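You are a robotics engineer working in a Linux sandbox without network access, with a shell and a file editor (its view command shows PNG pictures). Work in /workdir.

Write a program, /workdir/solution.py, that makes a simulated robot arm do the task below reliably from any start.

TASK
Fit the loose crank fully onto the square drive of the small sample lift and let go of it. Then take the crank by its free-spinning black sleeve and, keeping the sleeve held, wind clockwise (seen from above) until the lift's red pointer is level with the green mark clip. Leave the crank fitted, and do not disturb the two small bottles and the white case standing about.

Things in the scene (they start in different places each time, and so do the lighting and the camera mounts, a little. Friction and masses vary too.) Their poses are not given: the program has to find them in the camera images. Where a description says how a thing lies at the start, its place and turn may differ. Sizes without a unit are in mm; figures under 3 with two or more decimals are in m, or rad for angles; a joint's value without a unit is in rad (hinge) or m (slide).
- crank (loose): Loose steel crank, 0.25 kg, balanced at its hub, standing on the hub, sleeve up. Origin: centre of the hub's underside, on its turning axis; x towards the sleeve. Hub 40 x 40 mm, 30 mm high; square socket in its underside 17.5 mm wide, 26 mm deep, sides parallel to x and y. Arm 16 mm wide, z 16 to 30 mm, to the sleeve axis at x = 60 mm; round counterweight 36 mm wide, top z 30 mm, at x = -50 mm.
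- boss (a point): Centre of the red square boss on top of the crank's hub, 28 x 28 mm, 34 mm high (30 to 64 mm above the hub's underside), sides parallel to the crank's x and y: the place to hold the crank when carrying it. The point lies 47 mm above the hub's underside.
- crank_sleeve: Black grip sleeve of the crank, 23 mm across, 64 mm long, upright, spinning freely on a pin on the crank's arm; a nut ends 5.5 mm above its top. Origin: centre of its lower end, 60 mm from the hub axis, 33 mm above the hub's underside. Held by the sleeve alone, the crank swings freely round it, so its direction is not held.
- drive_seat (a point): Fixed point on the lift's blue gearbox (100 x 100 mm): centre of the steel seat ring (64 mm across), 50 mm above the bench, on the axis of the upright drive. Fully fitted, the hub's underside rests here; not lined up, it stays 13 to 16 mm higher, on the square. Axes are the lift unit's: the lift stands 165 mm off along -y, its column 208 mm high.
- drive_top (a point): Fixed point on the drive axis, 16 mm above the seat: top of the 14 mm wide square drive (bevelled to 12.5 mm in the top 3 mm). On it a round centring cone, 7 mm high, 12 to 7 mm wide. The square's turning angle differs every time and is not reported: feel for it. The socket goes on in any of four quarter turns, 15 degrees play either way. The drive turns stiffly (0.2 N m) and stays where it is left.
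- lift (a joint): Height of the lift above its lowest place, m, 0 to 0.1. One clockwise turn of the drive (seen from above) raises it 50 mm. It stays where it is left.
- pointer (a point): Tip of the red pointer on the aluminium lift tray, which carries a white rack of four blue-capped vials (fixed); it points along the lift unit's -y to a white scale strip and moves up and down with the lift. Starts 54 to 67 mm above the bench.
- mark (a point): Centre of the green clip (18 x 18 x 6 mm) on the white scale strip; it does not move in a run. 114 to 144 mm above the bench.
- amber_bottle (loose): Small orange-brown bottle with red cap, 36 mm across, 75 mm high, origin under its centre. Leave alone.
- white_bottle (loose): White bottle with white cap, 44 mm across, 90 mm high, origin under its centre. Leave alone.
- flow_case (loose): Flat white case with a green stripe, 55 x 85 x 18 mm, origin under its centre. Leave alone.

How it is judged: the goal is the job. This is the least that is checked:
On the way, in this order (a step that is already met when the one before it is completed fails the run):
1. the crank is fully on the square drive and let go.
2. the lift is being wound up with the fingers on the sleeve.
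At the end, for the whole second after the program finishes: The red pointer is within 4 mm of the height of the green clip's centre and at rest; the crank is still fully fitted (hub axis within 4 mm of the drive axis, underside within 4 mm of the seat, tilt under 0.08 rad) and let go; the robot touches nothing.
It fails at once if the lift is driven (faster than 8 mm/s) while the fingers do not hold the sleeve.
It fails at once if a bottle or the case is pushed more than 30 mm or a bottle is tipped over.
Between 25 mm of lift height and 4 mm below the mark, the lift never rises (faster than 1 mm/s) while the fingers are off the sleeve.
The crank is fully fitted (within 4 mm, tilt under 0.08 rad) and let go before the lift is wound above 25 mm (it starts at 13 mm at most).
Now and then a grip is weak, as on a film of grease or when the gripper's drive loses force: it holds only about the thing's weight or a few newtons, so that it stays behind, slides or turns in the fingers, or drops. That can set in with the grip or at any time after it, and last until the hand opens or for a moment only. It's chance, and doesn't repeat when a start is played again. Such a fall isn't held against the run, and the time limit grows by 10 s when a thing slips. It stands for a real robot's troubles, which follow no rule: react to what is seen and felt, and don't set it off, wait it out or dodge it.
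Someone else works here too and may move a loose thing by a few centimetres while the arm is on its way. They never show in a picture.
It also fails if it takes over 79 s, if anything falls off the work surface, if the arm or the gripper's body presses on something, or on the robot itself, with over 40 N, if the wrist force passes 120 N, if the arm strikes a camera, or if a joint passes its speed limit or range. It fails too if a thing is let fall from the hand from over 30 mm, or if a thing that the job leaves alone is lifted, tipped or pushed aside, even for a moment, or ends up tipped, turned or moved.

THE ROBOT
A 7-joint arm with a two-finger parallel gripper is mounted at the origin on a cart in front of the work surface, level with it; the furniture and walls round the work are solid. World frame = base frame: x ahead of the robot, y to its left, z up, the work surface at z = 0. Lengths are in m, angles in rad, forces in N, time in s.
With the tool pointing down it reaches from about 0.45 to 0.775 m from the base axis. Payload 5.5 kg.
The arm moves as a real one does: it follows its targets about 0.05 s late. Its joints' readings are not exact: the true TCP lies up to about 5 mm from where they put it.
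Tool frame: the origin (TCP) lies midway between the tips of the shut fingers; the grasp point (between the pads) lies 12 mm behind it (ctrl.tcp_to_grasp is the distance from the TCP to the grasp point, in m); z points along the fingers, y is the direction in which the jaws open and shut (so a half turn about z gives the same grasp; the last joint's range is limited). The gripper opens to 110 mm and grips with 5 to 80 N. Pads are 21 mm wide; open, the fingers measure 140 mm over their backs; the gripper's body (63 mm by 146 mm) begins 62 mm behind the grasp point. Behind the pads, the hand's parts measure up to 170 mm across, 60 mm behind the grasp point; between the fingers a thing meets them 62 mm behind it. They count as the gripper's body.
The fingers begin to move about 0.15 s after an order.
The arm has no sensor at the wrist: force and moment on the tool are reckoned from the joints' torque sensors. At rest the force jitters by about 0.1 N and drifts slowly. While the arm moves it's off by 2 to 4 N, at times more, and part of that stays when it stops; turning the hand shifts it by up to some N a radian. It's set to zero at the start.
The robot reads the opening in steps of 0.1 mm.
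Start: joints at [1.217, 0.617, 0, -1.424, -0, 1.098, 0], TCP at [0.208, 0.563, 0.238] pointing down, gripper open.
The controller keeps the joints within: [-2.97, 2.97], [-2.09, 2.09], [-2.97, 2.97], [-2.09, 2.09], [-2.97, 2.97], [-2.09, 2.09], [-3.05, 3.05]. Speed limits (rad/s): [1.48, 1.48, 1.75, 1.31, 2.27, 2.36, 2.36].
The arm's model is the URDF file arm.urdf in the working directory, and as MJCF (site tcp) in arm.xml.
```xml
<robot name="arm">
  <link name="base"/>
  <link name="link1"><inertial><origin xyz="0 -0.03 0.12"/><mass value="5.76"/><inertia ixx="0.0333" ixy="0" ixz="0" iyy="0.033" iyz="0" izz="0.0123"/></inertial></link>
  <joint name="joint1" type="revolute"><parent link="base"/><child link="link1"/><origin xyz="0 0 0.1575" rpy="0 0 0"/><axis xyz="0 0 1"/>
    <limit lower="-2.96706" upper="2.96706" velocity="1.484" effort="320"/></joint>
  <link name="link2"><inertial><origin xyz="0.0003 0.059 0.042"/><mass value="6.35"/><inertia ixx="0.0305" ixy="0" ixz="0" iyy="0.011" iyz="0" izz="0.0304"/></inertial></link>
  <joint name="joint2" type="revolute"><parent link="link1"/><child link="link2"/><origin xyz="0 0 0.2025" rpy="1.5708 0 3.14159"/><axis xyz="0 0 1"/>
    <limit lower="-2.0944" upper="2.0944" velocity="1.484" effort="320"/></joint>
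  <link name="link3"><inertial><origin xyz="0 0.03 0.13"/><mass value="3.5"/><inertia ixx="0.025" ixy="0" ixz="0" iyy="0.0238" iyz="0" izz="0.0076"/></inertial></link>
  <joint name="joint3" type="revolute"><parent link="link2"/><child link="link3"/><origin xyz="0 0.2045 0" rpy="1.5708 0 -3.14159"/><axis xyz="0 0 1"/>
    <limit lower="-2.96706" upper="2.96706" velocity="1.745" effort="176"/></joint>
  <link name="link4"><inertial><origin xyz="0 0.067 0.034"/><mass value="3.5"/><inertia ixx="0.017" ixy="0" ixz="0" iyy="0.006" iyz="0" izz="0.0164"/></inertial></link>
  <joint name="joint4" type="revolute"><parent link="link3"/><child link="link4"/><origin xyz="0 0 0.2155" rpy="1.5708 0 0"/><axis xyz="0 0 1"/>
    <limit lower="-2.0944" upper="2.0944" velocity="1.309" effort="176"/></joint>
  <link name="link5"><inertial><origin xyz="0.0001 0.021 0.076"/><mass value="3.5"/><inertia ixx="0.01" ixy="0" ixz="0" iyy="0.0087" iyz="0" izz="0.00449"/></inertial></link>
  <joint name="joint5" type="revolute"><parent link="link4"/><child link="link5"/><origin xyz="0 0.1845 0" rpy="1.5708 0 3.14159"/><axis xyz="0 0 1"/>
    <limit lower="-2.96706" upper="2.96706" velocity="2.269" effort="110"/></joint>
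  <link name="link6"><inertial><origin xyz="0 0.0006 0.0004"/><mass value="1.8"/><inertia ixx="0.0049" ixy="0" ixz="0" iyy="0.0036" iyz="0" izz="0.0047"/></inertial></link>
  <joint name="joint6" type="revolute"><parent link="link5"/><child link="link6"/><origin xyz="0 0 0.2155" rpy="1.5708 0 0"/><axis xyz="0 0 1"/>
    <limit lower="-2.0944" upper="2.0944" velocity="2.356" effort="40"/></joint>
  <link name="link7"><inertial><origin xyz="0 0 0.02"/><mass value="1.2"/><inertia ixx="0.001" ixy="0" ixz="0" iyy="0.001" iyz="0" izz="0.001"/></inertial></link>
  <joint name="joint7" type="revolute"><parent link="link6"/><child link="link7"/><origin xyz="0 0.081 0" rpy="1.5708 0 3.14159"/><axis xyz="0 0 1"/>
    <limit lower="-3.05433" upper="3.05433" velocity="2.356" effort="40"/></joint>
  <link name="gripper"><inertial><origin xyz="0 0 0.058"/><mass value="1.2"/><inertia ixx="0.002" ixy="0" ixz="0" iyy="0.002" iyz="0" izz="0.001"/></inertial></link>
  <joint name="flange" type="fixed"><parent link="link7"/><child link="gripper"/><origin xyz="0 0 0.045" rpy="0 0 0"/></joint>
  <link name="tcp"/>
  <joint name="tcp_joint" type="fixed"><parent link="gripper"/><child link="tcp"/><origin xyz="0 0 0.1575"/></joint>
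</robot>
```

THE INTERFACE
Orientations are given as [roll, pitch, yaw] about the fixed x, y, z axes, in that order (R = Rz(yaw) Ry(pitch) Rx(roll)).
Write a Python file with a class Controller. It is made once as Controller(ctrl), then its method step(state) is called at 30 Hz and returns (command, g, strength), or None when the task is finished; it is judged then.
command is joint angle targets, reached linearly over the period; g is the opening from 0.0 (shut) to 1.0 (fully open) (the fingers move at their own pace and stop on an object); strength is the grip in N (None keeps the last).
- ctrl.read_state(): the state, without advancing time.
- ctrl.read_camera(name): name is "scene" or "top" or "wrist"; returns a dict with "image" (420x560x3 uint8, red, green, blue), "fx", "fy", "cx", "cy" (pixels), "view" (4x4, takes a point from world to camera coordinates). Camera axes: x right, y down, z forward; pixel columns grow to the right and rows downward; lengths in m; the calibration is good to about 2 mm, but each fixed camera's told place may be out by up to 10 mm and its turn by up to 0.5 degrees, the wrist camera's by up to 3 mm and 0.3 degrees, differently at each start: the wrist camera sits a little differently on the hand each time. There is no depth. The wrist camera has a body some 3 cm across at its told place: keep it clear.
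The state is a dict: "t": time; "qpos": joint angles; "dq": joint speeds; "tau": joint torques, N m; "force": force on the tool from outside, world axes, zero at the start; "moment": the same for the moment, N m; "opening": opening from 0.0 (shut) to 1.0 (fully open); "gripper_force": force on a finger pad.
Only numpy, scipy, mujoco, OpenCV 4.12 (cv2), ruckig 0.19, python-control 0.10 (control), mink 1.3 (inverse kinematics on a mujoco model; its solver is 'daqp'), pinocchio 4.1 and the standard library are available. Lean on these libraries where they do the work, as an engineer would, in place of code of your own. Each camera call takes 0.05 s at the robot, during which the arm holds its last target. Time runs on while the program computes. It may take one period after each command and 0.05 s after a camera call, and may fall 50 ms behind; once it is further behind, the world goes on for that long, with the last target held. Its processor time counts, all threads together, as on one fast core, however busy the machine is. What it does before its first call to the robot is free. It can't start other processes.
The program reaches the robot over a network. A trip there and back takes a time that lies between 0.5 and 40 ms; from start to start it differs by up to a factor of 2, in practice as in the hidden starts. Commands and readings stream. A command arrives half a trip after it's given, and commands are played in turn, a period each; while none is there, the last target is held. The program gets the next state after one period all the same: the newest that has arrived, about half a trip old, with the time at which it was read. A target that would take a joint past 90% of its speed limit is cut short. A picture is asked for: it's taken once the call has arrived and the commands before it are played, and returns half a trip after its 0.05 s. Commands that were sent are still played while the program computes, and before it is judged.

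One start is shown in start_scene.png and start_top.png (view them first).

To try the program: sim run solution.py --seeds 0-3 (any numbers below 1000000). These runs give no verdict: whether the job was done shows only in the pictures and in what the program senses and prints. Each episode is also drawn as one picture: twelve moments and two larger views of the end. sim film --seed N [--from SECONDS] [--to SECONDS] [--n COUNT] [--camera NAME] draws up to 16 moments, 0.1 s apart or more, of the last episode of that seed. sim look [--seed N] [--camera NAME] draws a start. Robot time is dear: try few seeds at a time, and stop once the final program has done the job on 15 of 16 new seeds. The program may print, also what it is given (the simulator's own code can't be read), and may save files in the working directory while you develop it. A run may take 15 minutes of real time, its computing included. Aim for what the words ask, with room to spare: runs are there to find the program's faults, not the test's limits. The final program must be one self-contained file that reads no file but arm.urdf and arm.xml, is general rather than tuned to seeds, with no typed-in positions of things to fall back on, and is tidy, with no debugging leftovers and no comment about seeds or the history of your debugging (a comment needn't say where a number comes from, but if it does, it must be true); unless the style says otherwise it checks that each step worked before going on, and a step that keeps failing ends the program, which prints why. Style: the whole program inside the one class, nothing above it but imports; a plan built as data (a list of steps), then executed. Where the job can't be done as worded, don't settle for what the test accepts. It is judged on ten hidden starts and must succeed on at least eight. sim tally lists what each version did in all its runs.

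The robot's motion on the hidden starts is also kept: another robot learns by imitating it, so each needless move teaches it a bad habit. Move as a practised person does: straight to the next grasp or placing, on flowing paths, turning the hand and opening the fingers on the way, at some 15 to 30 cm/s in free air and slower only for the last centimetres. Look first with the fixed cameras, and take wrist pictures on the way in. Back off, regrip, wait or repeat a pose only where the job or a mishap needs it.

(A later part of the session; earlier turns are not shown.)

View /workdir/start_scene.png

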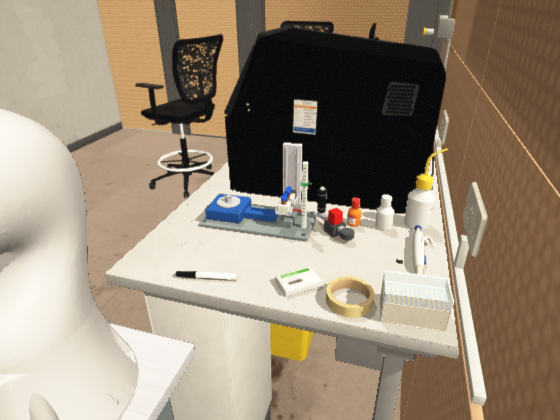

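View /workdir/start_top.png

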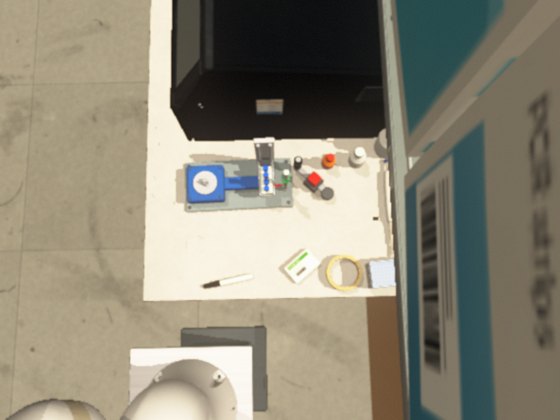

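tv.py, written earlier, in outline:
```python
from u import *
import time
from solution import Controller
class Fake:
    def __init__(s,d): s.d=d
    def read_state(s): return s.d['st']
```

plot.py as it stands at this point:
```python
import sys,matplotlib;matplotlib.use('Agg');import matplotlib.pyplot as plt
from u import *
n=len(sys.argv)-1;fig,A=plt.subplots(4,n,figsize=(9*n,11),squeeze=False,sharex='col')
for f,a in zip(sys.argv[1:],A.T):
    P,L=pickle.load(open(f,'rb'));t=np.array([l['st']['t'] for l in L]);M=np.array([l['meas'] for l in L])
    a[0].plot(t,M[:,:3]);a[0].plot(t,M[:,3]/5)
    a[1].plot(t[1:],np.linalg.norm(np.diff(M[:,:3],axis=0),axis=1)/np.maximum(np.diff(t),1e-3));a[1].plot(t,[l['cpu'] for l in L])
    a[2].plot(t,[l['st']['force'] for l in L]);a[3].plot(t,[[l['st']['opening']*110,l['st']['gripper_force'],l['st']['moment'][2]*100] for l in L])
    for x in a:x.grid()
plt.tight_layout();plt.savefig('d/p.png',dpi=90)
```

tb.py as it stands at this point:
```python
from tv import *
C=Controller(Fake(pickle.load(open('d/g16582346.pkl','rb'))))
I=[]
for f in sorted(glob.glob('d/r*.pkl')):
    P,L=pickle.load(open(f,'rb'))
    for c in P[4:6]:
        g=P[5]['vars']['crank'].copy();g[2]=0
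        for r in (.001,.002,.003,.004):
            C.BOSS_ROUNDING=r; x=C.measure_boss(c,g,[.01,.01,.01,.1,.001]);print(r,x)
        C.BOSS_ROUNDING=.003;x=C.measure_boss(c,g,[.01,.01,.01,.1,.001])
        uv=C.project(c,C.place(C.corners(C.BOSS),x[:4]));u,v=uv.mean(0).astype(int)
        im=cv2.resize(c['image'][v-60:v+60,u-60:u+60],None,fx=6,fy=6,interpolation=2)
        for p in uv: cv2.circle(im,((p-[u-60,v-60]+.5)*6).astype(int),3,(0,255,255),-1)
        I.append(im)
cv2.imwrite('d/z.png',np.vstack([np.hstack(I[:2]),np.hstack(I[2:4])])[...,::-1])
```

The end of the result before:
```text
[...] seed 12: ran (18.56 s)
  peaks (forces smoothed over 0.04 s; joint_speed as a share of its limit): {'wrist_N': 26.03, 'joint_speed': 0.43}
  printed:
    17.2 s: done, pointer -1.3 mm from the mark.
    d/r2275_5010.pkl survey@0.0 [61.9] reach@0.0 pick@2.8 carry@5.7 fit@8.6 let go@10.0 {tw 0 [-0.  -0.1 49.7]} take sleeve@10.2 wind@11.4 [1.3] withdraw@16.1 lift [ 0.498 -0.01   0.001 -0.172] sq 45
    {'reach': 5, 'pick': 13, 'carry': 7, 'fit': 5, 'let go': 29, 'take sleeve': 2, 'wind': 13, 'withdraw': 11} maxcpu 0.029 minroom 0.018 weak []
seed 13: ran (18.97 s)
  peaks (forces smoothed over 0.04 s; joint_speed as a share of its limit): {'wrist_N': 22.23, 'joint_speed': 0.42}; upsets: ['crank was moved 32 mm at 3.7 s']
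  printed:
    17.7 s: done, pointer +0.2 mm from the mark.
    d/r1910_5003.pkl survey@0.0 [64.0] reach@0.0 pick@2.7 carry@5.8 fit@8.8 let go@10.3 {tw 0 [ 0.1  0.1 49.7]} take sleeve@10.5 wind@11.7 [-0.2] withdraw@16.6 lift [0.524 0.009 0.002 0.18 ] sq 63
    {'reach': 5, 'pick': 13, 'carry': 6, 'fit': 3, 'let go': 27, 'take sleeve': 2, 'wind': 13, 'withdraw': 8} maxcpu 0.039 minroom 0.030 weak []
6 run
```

```bash
cd /workdir; sim film --seed 9 --from 3.4 --to 15.4 --n 16 --camera wrist; ls -t pics | head -8
```

```text
picture: /workdir/pics/part_0_9.png
part_0_9.png
film_44_13.png
film_44_12.png
film_44_11.png
film_44_10.png
film_44_9.png
film_44_8.png
film_38_1.png
```

View /workdir/pics/part_0_9.png

View /workdir/pics/film_44_9.png

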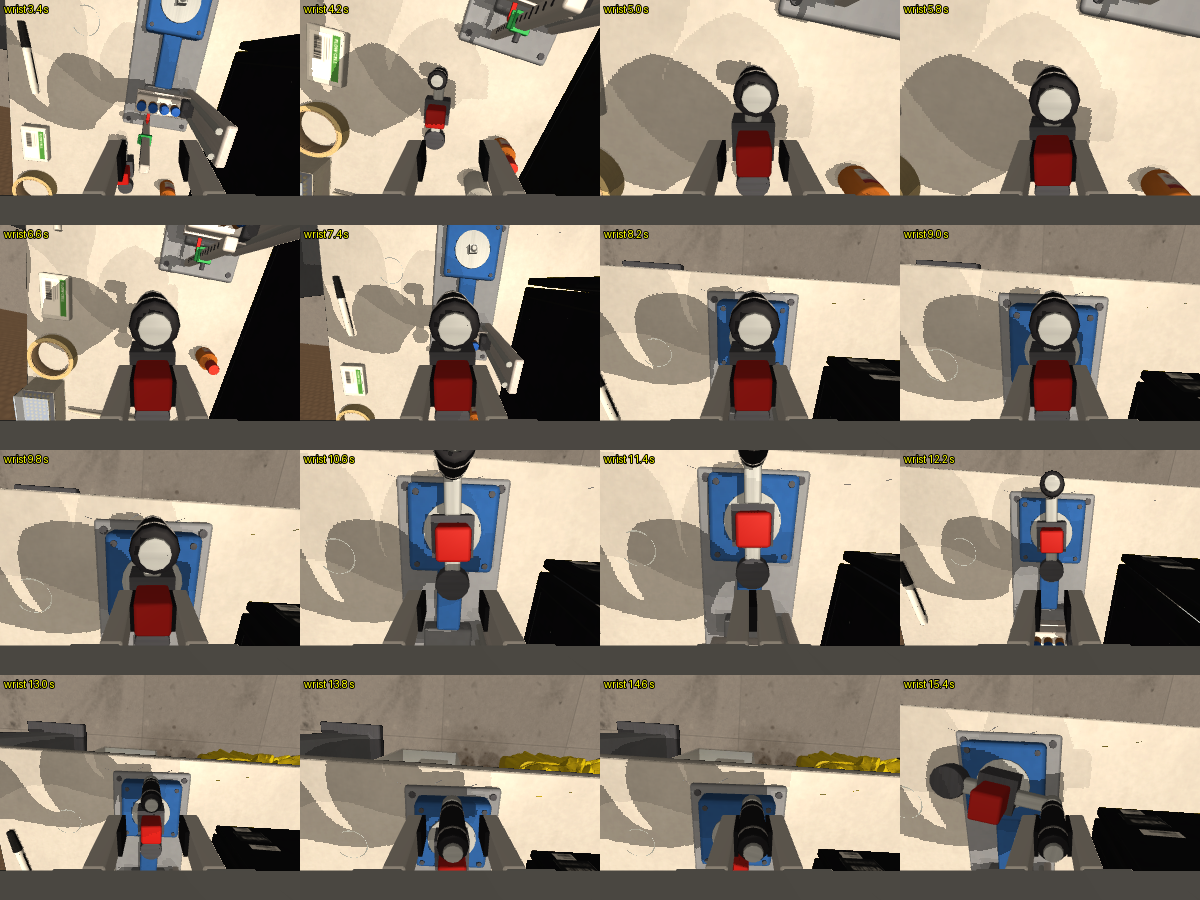

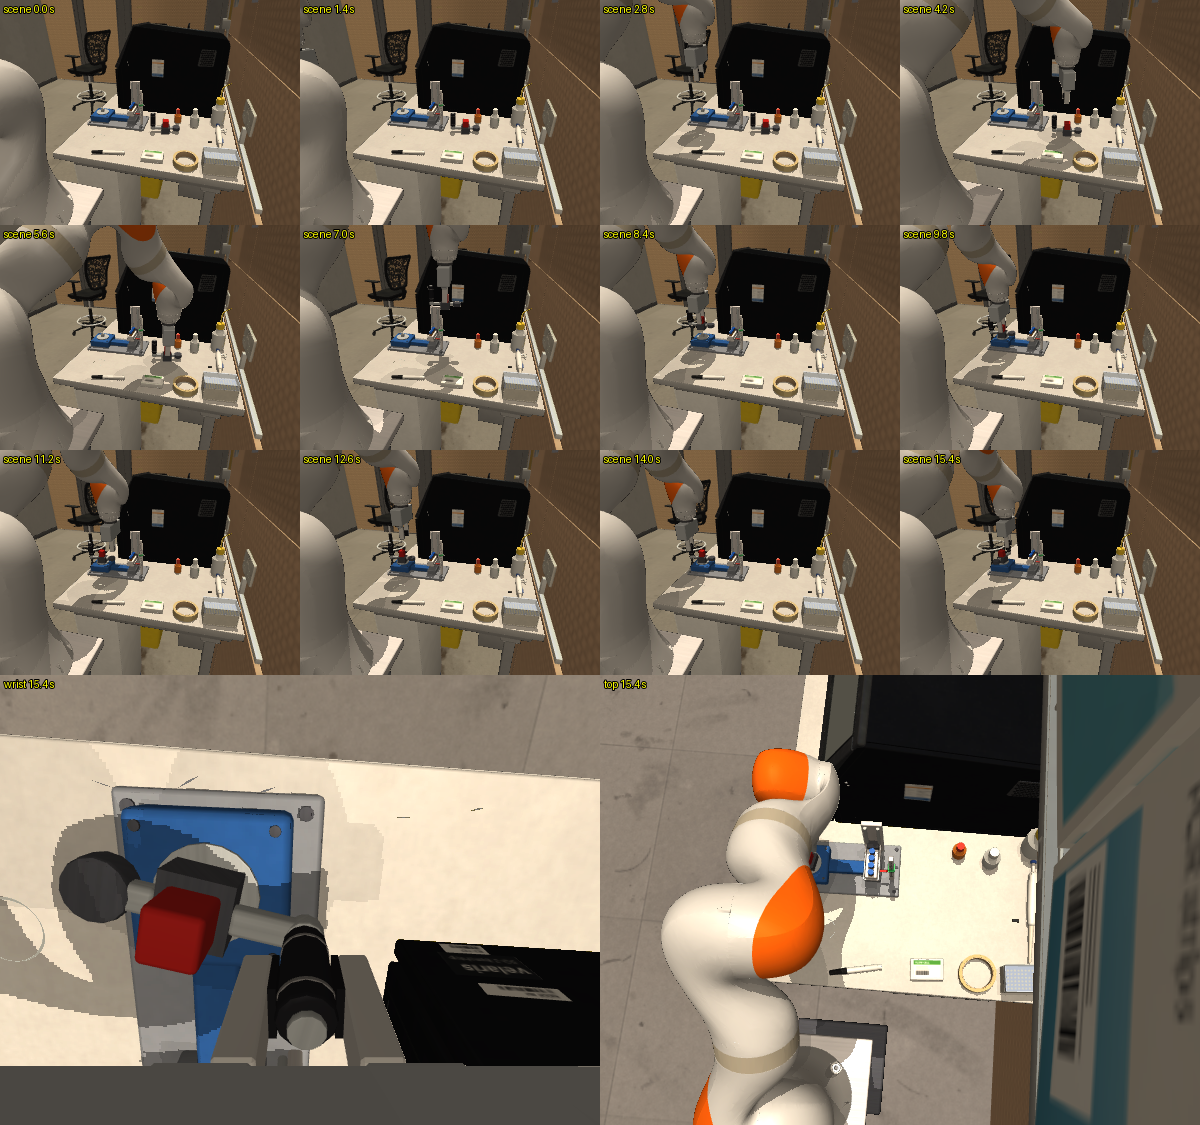

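```bash
cd /workdir; cat > ts.py <<'E'
from tv import *
import os,sys
C=Controller(Fake(pickle.load(open('d/g16582346.pkl','rb'))))
I=[];J=[]
for f in sorted(glob.glob('d/r*.pkl'),key=os.path.getmtime)[-int(sys.argv[1]):]:
    P,L=pickle.load(open(f,'rb'))
    c=[c for c in P if c['phase']=='reach'][0]; C.lift=C.measure_seat(c,c['vars']['lift'],(25,5,2)); a=C.measure_square(c)
    u,v=C.project(c,C.lift[:3]+[0,0,.06]).astype(int)
    im=cv2.resize(c['image'][v-20:v+20,u-20:u+20],None,fx=8,fy=8,interpolation=2)
    uv=C.project(c,C.place(C.circle(.0099,.063,4),np.r_[C.lift[:3],a+np.pi/4]))
    for p in uv: cv2.circle(im,((p-[u-20,v-20]+.5)*8).astype(int),3,(255,0,0),-1)
    cv2.putText(im,f[2:7]+' %.0f'%np.degrees(a),(5,15),0,.6,(255,0,255));I.append(im)
while len(I)%4:I.append(I[0]*0)
cv2.imwrite('d/z.png',np.vstack([np.hstack(I[i:i+4]) for i in range(0,len(I),4)])[...,::-1])
E
python ts.py 7; python plot.py d/r1734*.pkl d/r2194*.pkl
```

View /workdir/d/z.png

View /workdir/d/p.png

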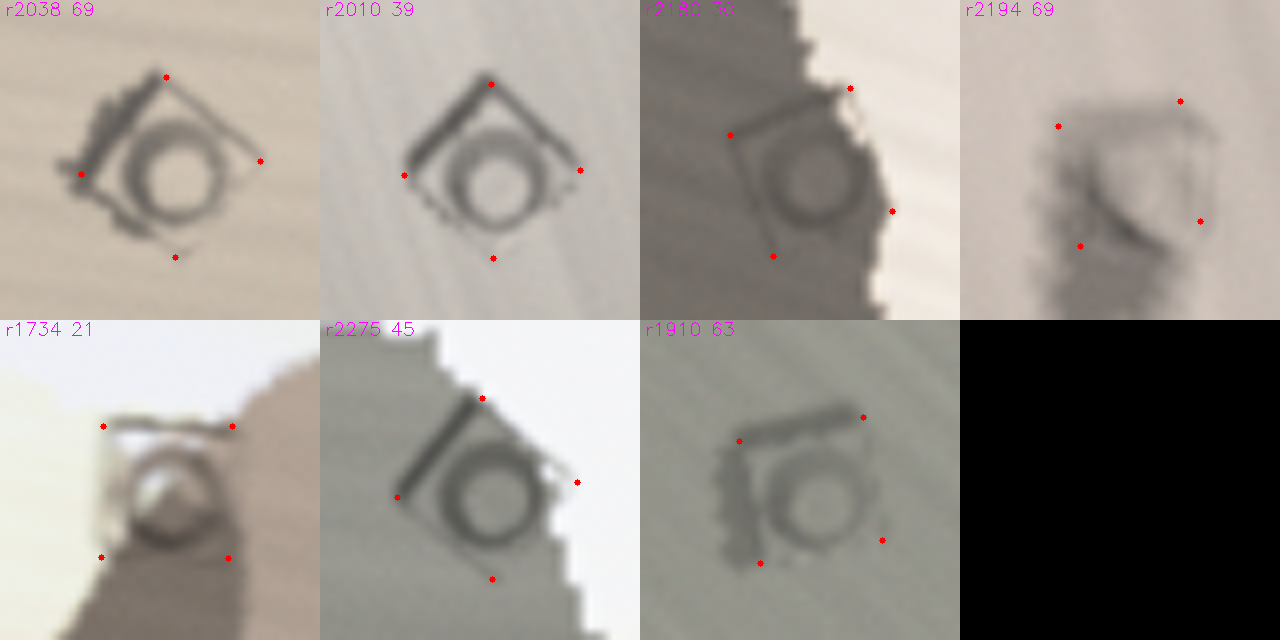

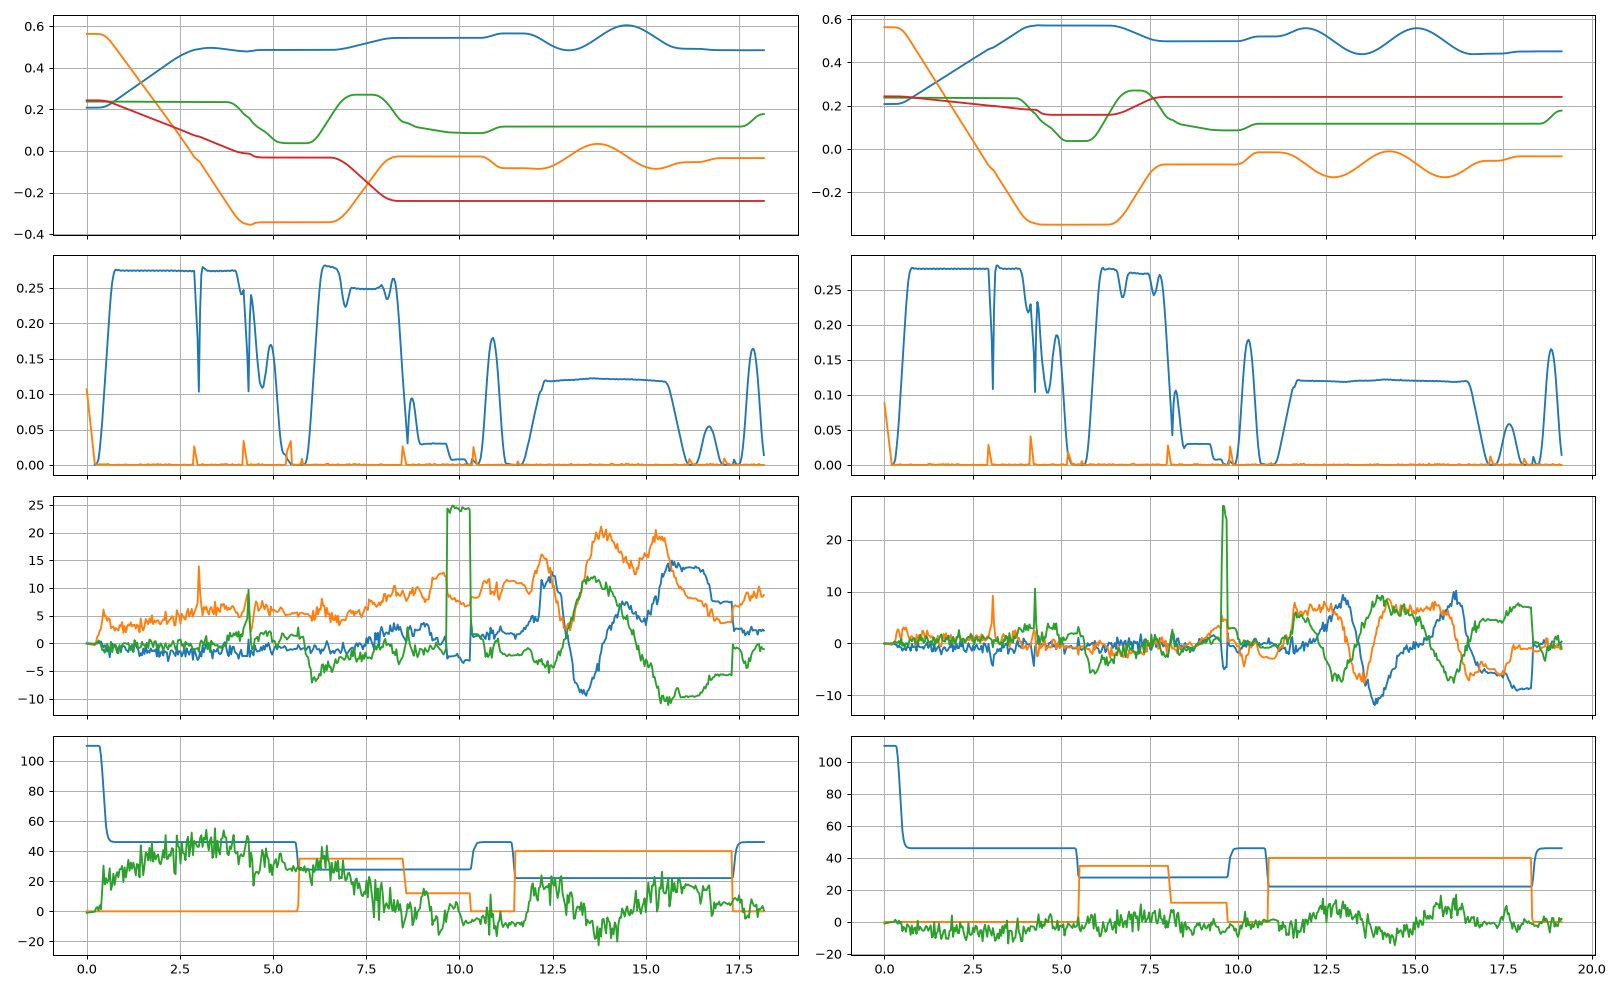

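```bash
cd /workdir; cat > tp.py <<'E'
from tv import *
import os
def both(C,shot):
    heights=np.arange(.03,.22,.001);across=np.arange(-.25,-.11,.001)
    sheet=C.place([[C.MARK_XY[0],y,0] for y in across],C.lift+np.outer(heights,[0,0,1,0]))
    im=C.sample(shot['image'].astype(np.float32),C.project(shot,sheet));r,g,b=cv2.split(im)
    out=[]
    for ex in (g-np.maximum(r,b),r-g-2*abs(g-b)):
        ex=ex*(across<-.17)
        peak=cv2.blur(ex,(9,3));row,col=np.unravel_index(peak.argmax(),peak.shape)
        near=(abs(heights-heights[row])[:,None]<.012)&(abs(across-across[col])<.02)
        w=near*np.clip(ex/peak.max()-.25,0,.6);out+=[w.sum(1)@heights/w.sum(),w.sum(0)@across/w.sum()]
    w=np.clip(((b-r)/(b+25)-.2)/.3,0,1)
    n,lab,st,ce=cv2.connectedComponentsWithStats(np.uint8(w>0.3));k=[i for i in range(1,n) if st[i,4]>150];k=max(k,key=lambda i:ce[i,1])
    w=w*(cv2.dilate(np.uint8(lab==k),np.ones((5,5)))>0)
    zc=w.sum(1)@heights/w.sum();yc=w.sum(0)@across/w.sum()
    eye=C.localise(C.rays(shot,[0,0])[0],C.lift);p=np.array([C.MARK_XY[0],yc,zc]);p=eye+(p-eye)*(-.0067-eye[0])/(p[0]-eye[0])
    return np.r_[out[0],C.clip_bias(shot,out[0]),out[1],out[2],out[3]-out[1],p[2]-out[2],p[1]-out[1],w.sum()/1e3]*1e3,im[::-1].astype(np.uint8)
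I=[]
for f in sorted(glob.glob('d/g*.pkl')):
    d=pickle.load(open(f,'rb'));C=Controller(Fake(d));list(C.survey());x,im=both(C,d['scene']);print(x.round(1),C.lift[3].round(2));I.append(im)
for f in sorted(glob.glob('d/r*.pkl'),key=os.path.getmtime):
    P,L=pickle.load(open(f,'rb'));print(f)
    for c in P:
        if c['n']=='scene':
            C.lift=c['vars'].get('lift') if 'lift' in c['vars'] else C.spot_lift(P[0]);x,im=both(C,c);print(x.round(1));I.append(im)
while len(I)%11:I.append(I[0]*0)
cv2.imwrite('d/z.png',np.vstack([np.hstack(I[i:i+11]) for i in range(0,len(I),11)])[...,::-1])
E
python tp.py
```

View /workdir/d/z.png

```text
[ 126.8   -2.  -230.5   60.9   21.3   38.1   50.9  530.5] 0.21
[ 133.1   -1.9 -202.1   54.7   18.9   37.7   49.7  577.2] 0.13
[ 120.3   -2.5 -200.7   48.7   15.4   38.4   47.1  882.9] -0.2
[ 129.5   -1.8 -218.9   59.8   18.7   39.7   49.8  517.3] 0.23
[ 125.8   -2.5 -210.3   66.5   15.3   36.9   47.   693.1] -0.22
[ 125.5   -2.1 -210.6   57.3   19.5   37.3   48.8  694.6] -0.13
[ 138.4   -2.5 -205.8   74.7   19.1   37.7   49.9  625.8] -0.06
[ 121.2   -1.9 -213.9   55.    21.6   39.6   50.7  533.1] 0.21
[ 137.8   -2.6 -212.    55.7   15.3   36.7   47.3  801.9] -0.24
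[ 123.6   -2.2 -215.    68.7   19.1   37.8   49.   635.4] -0.18
[ 112.3   -2.  -209.8   62.6   19.5   38.5   52.3  687. ] 0.02
[ 130.5   -1.9 -212.5   72.9   19.8   38.4   48.8  459.2] 0.14
[ 117.5   -2.  -216.9   55.3   21.3   38.6   51.   600.6] 0.18
[ 132.    -2.  -217.5   66.    19.6   38.    50.4  503.2] 0.18
[ 118.    -2.4 -223.    58.6   21.3   35.6   51.   739.4] -0.17
[ 114.9   -2.2 -226.8   60.2   18.9   39.1   48.7  848.9] -0.23
[ 127.3   -2.2 -225.1   61.8   17.4   38.2   48.5  566.5] 0.02
[ 111.8   -2.3 -205.9   62.2   21.2   37.8   50.1  672.8] -0.08
[ 130.9   -2.2 -215.    74.5   17.7   37.2   48.5  610.6] -0.01
[ 120.3   -2.  -217.9   46.2   22.3   38.6   52.4  524.4] 0.22
[ 121.5   -2.  -215.8   67.2   25.9   37.    51.7  599.1] 0.01
[ 149.4   -2.  -223.1   69.9   20.4   38.    50.2  840.8] -0.21
[ 131.5   -2.  -207.4   49.2   18.1   38.8   49.8  553.9] 0.07
[ 133.8   -2.2 -205.1   61.1   16.1   38.2   49.5  726.7] -0.13
[ 127.1   -2.2 -220.3   60.2   19.1   37.    49.7  676.1] -0.0
[ 115.1   -2.2 -222.9   52.    17.6   37.9   48.1  617. ] -0.07
[ 135.7   -2.2 -210.4   58.8   18.5   37.    49.3  653.9] -0.02
[ 129.    -2.4 -203.    59.6   19.3   37.7   49.7  734.9] -0.09
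[ 115.2   -2.4 -221.    48.9   19.2   37.4   50.2  700.7] -0.23
[ 124.3   -2.4 -227.6   69.8   18.2   36.1   48.4  674.8] -0.12
[ 144.8   -2.3 -211.9   72.5   17.9   37.    48.5  639.1] 0.05
[ 111.    -2.  -213.7   59.3   22.4   39.2   53.8  596.5] -0.02
d/r2038_4839.pkl
[ 126.8   -2.  -230.5   60.8   21.3   38.1   50.9  530.6]
[ 125.8   -1.8 -215.3  113.4   19.1   37.6   50.8  484.1]
[ 125.7   -1.8 -215.8  127.    21.1   37.    51.4  473.3]
d/r2010_5185.pkl
[ 129.5   -1.8 -219.    59.8   18.6   39.7   49.8  516.6]
[ 134.1   -1.8 -218.3  122.9   17.8   38.2   48.8  472.1]
[ 134.    -1.8 -218.8  136.3   17.9   36.5   49.2  433.1]
d/r2180_5068.pkl
[ 123.5   -2.2 -215.    68.8   19.4   37.8   49.   634. ]
[ 122.4   -2.3 -209.4  123.4   21.5   37.5   50.4  705.3]
d/r2194_5075.pkl
[ 137.9   -2.6 -212.1   55.8   15.4   36.6   47.4  801.6]
[ 128.8   -2.5 -206.8  128.2   19.7   37.5   50.5  901.8]
[ 128.7   -2.5 -206.8  131.4   18.8   37.8   50.5  927.8]
d/r1734_5306.pkl
[ 130.4   -1.9 -212.6   72.8   19.6   38.5   48.8  458.2]
[ 129.3   -1.9 -212.9  128.4   19.8   37.7   49.7  433.4]
[ 129.1   -1.9 -213.   131.1   19.8   37.6   49.8  435.1]
d/r2275_5010.pkl
[ 118.    -2.4 -223.    58.5   21.2   35.7   51.   739.5]
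[ 118.1   -2.4 -214.1  119.2   21.5   40.9   49.   590.6]
d/r1910_5003.pkl
[ 117.4   -1.9 -216.8   55.3   21.3   38.6   50.9  600.7]
[ 120.7   -1.9 -212.2  122.9   21.3   37.6   51.2  525.1]
```

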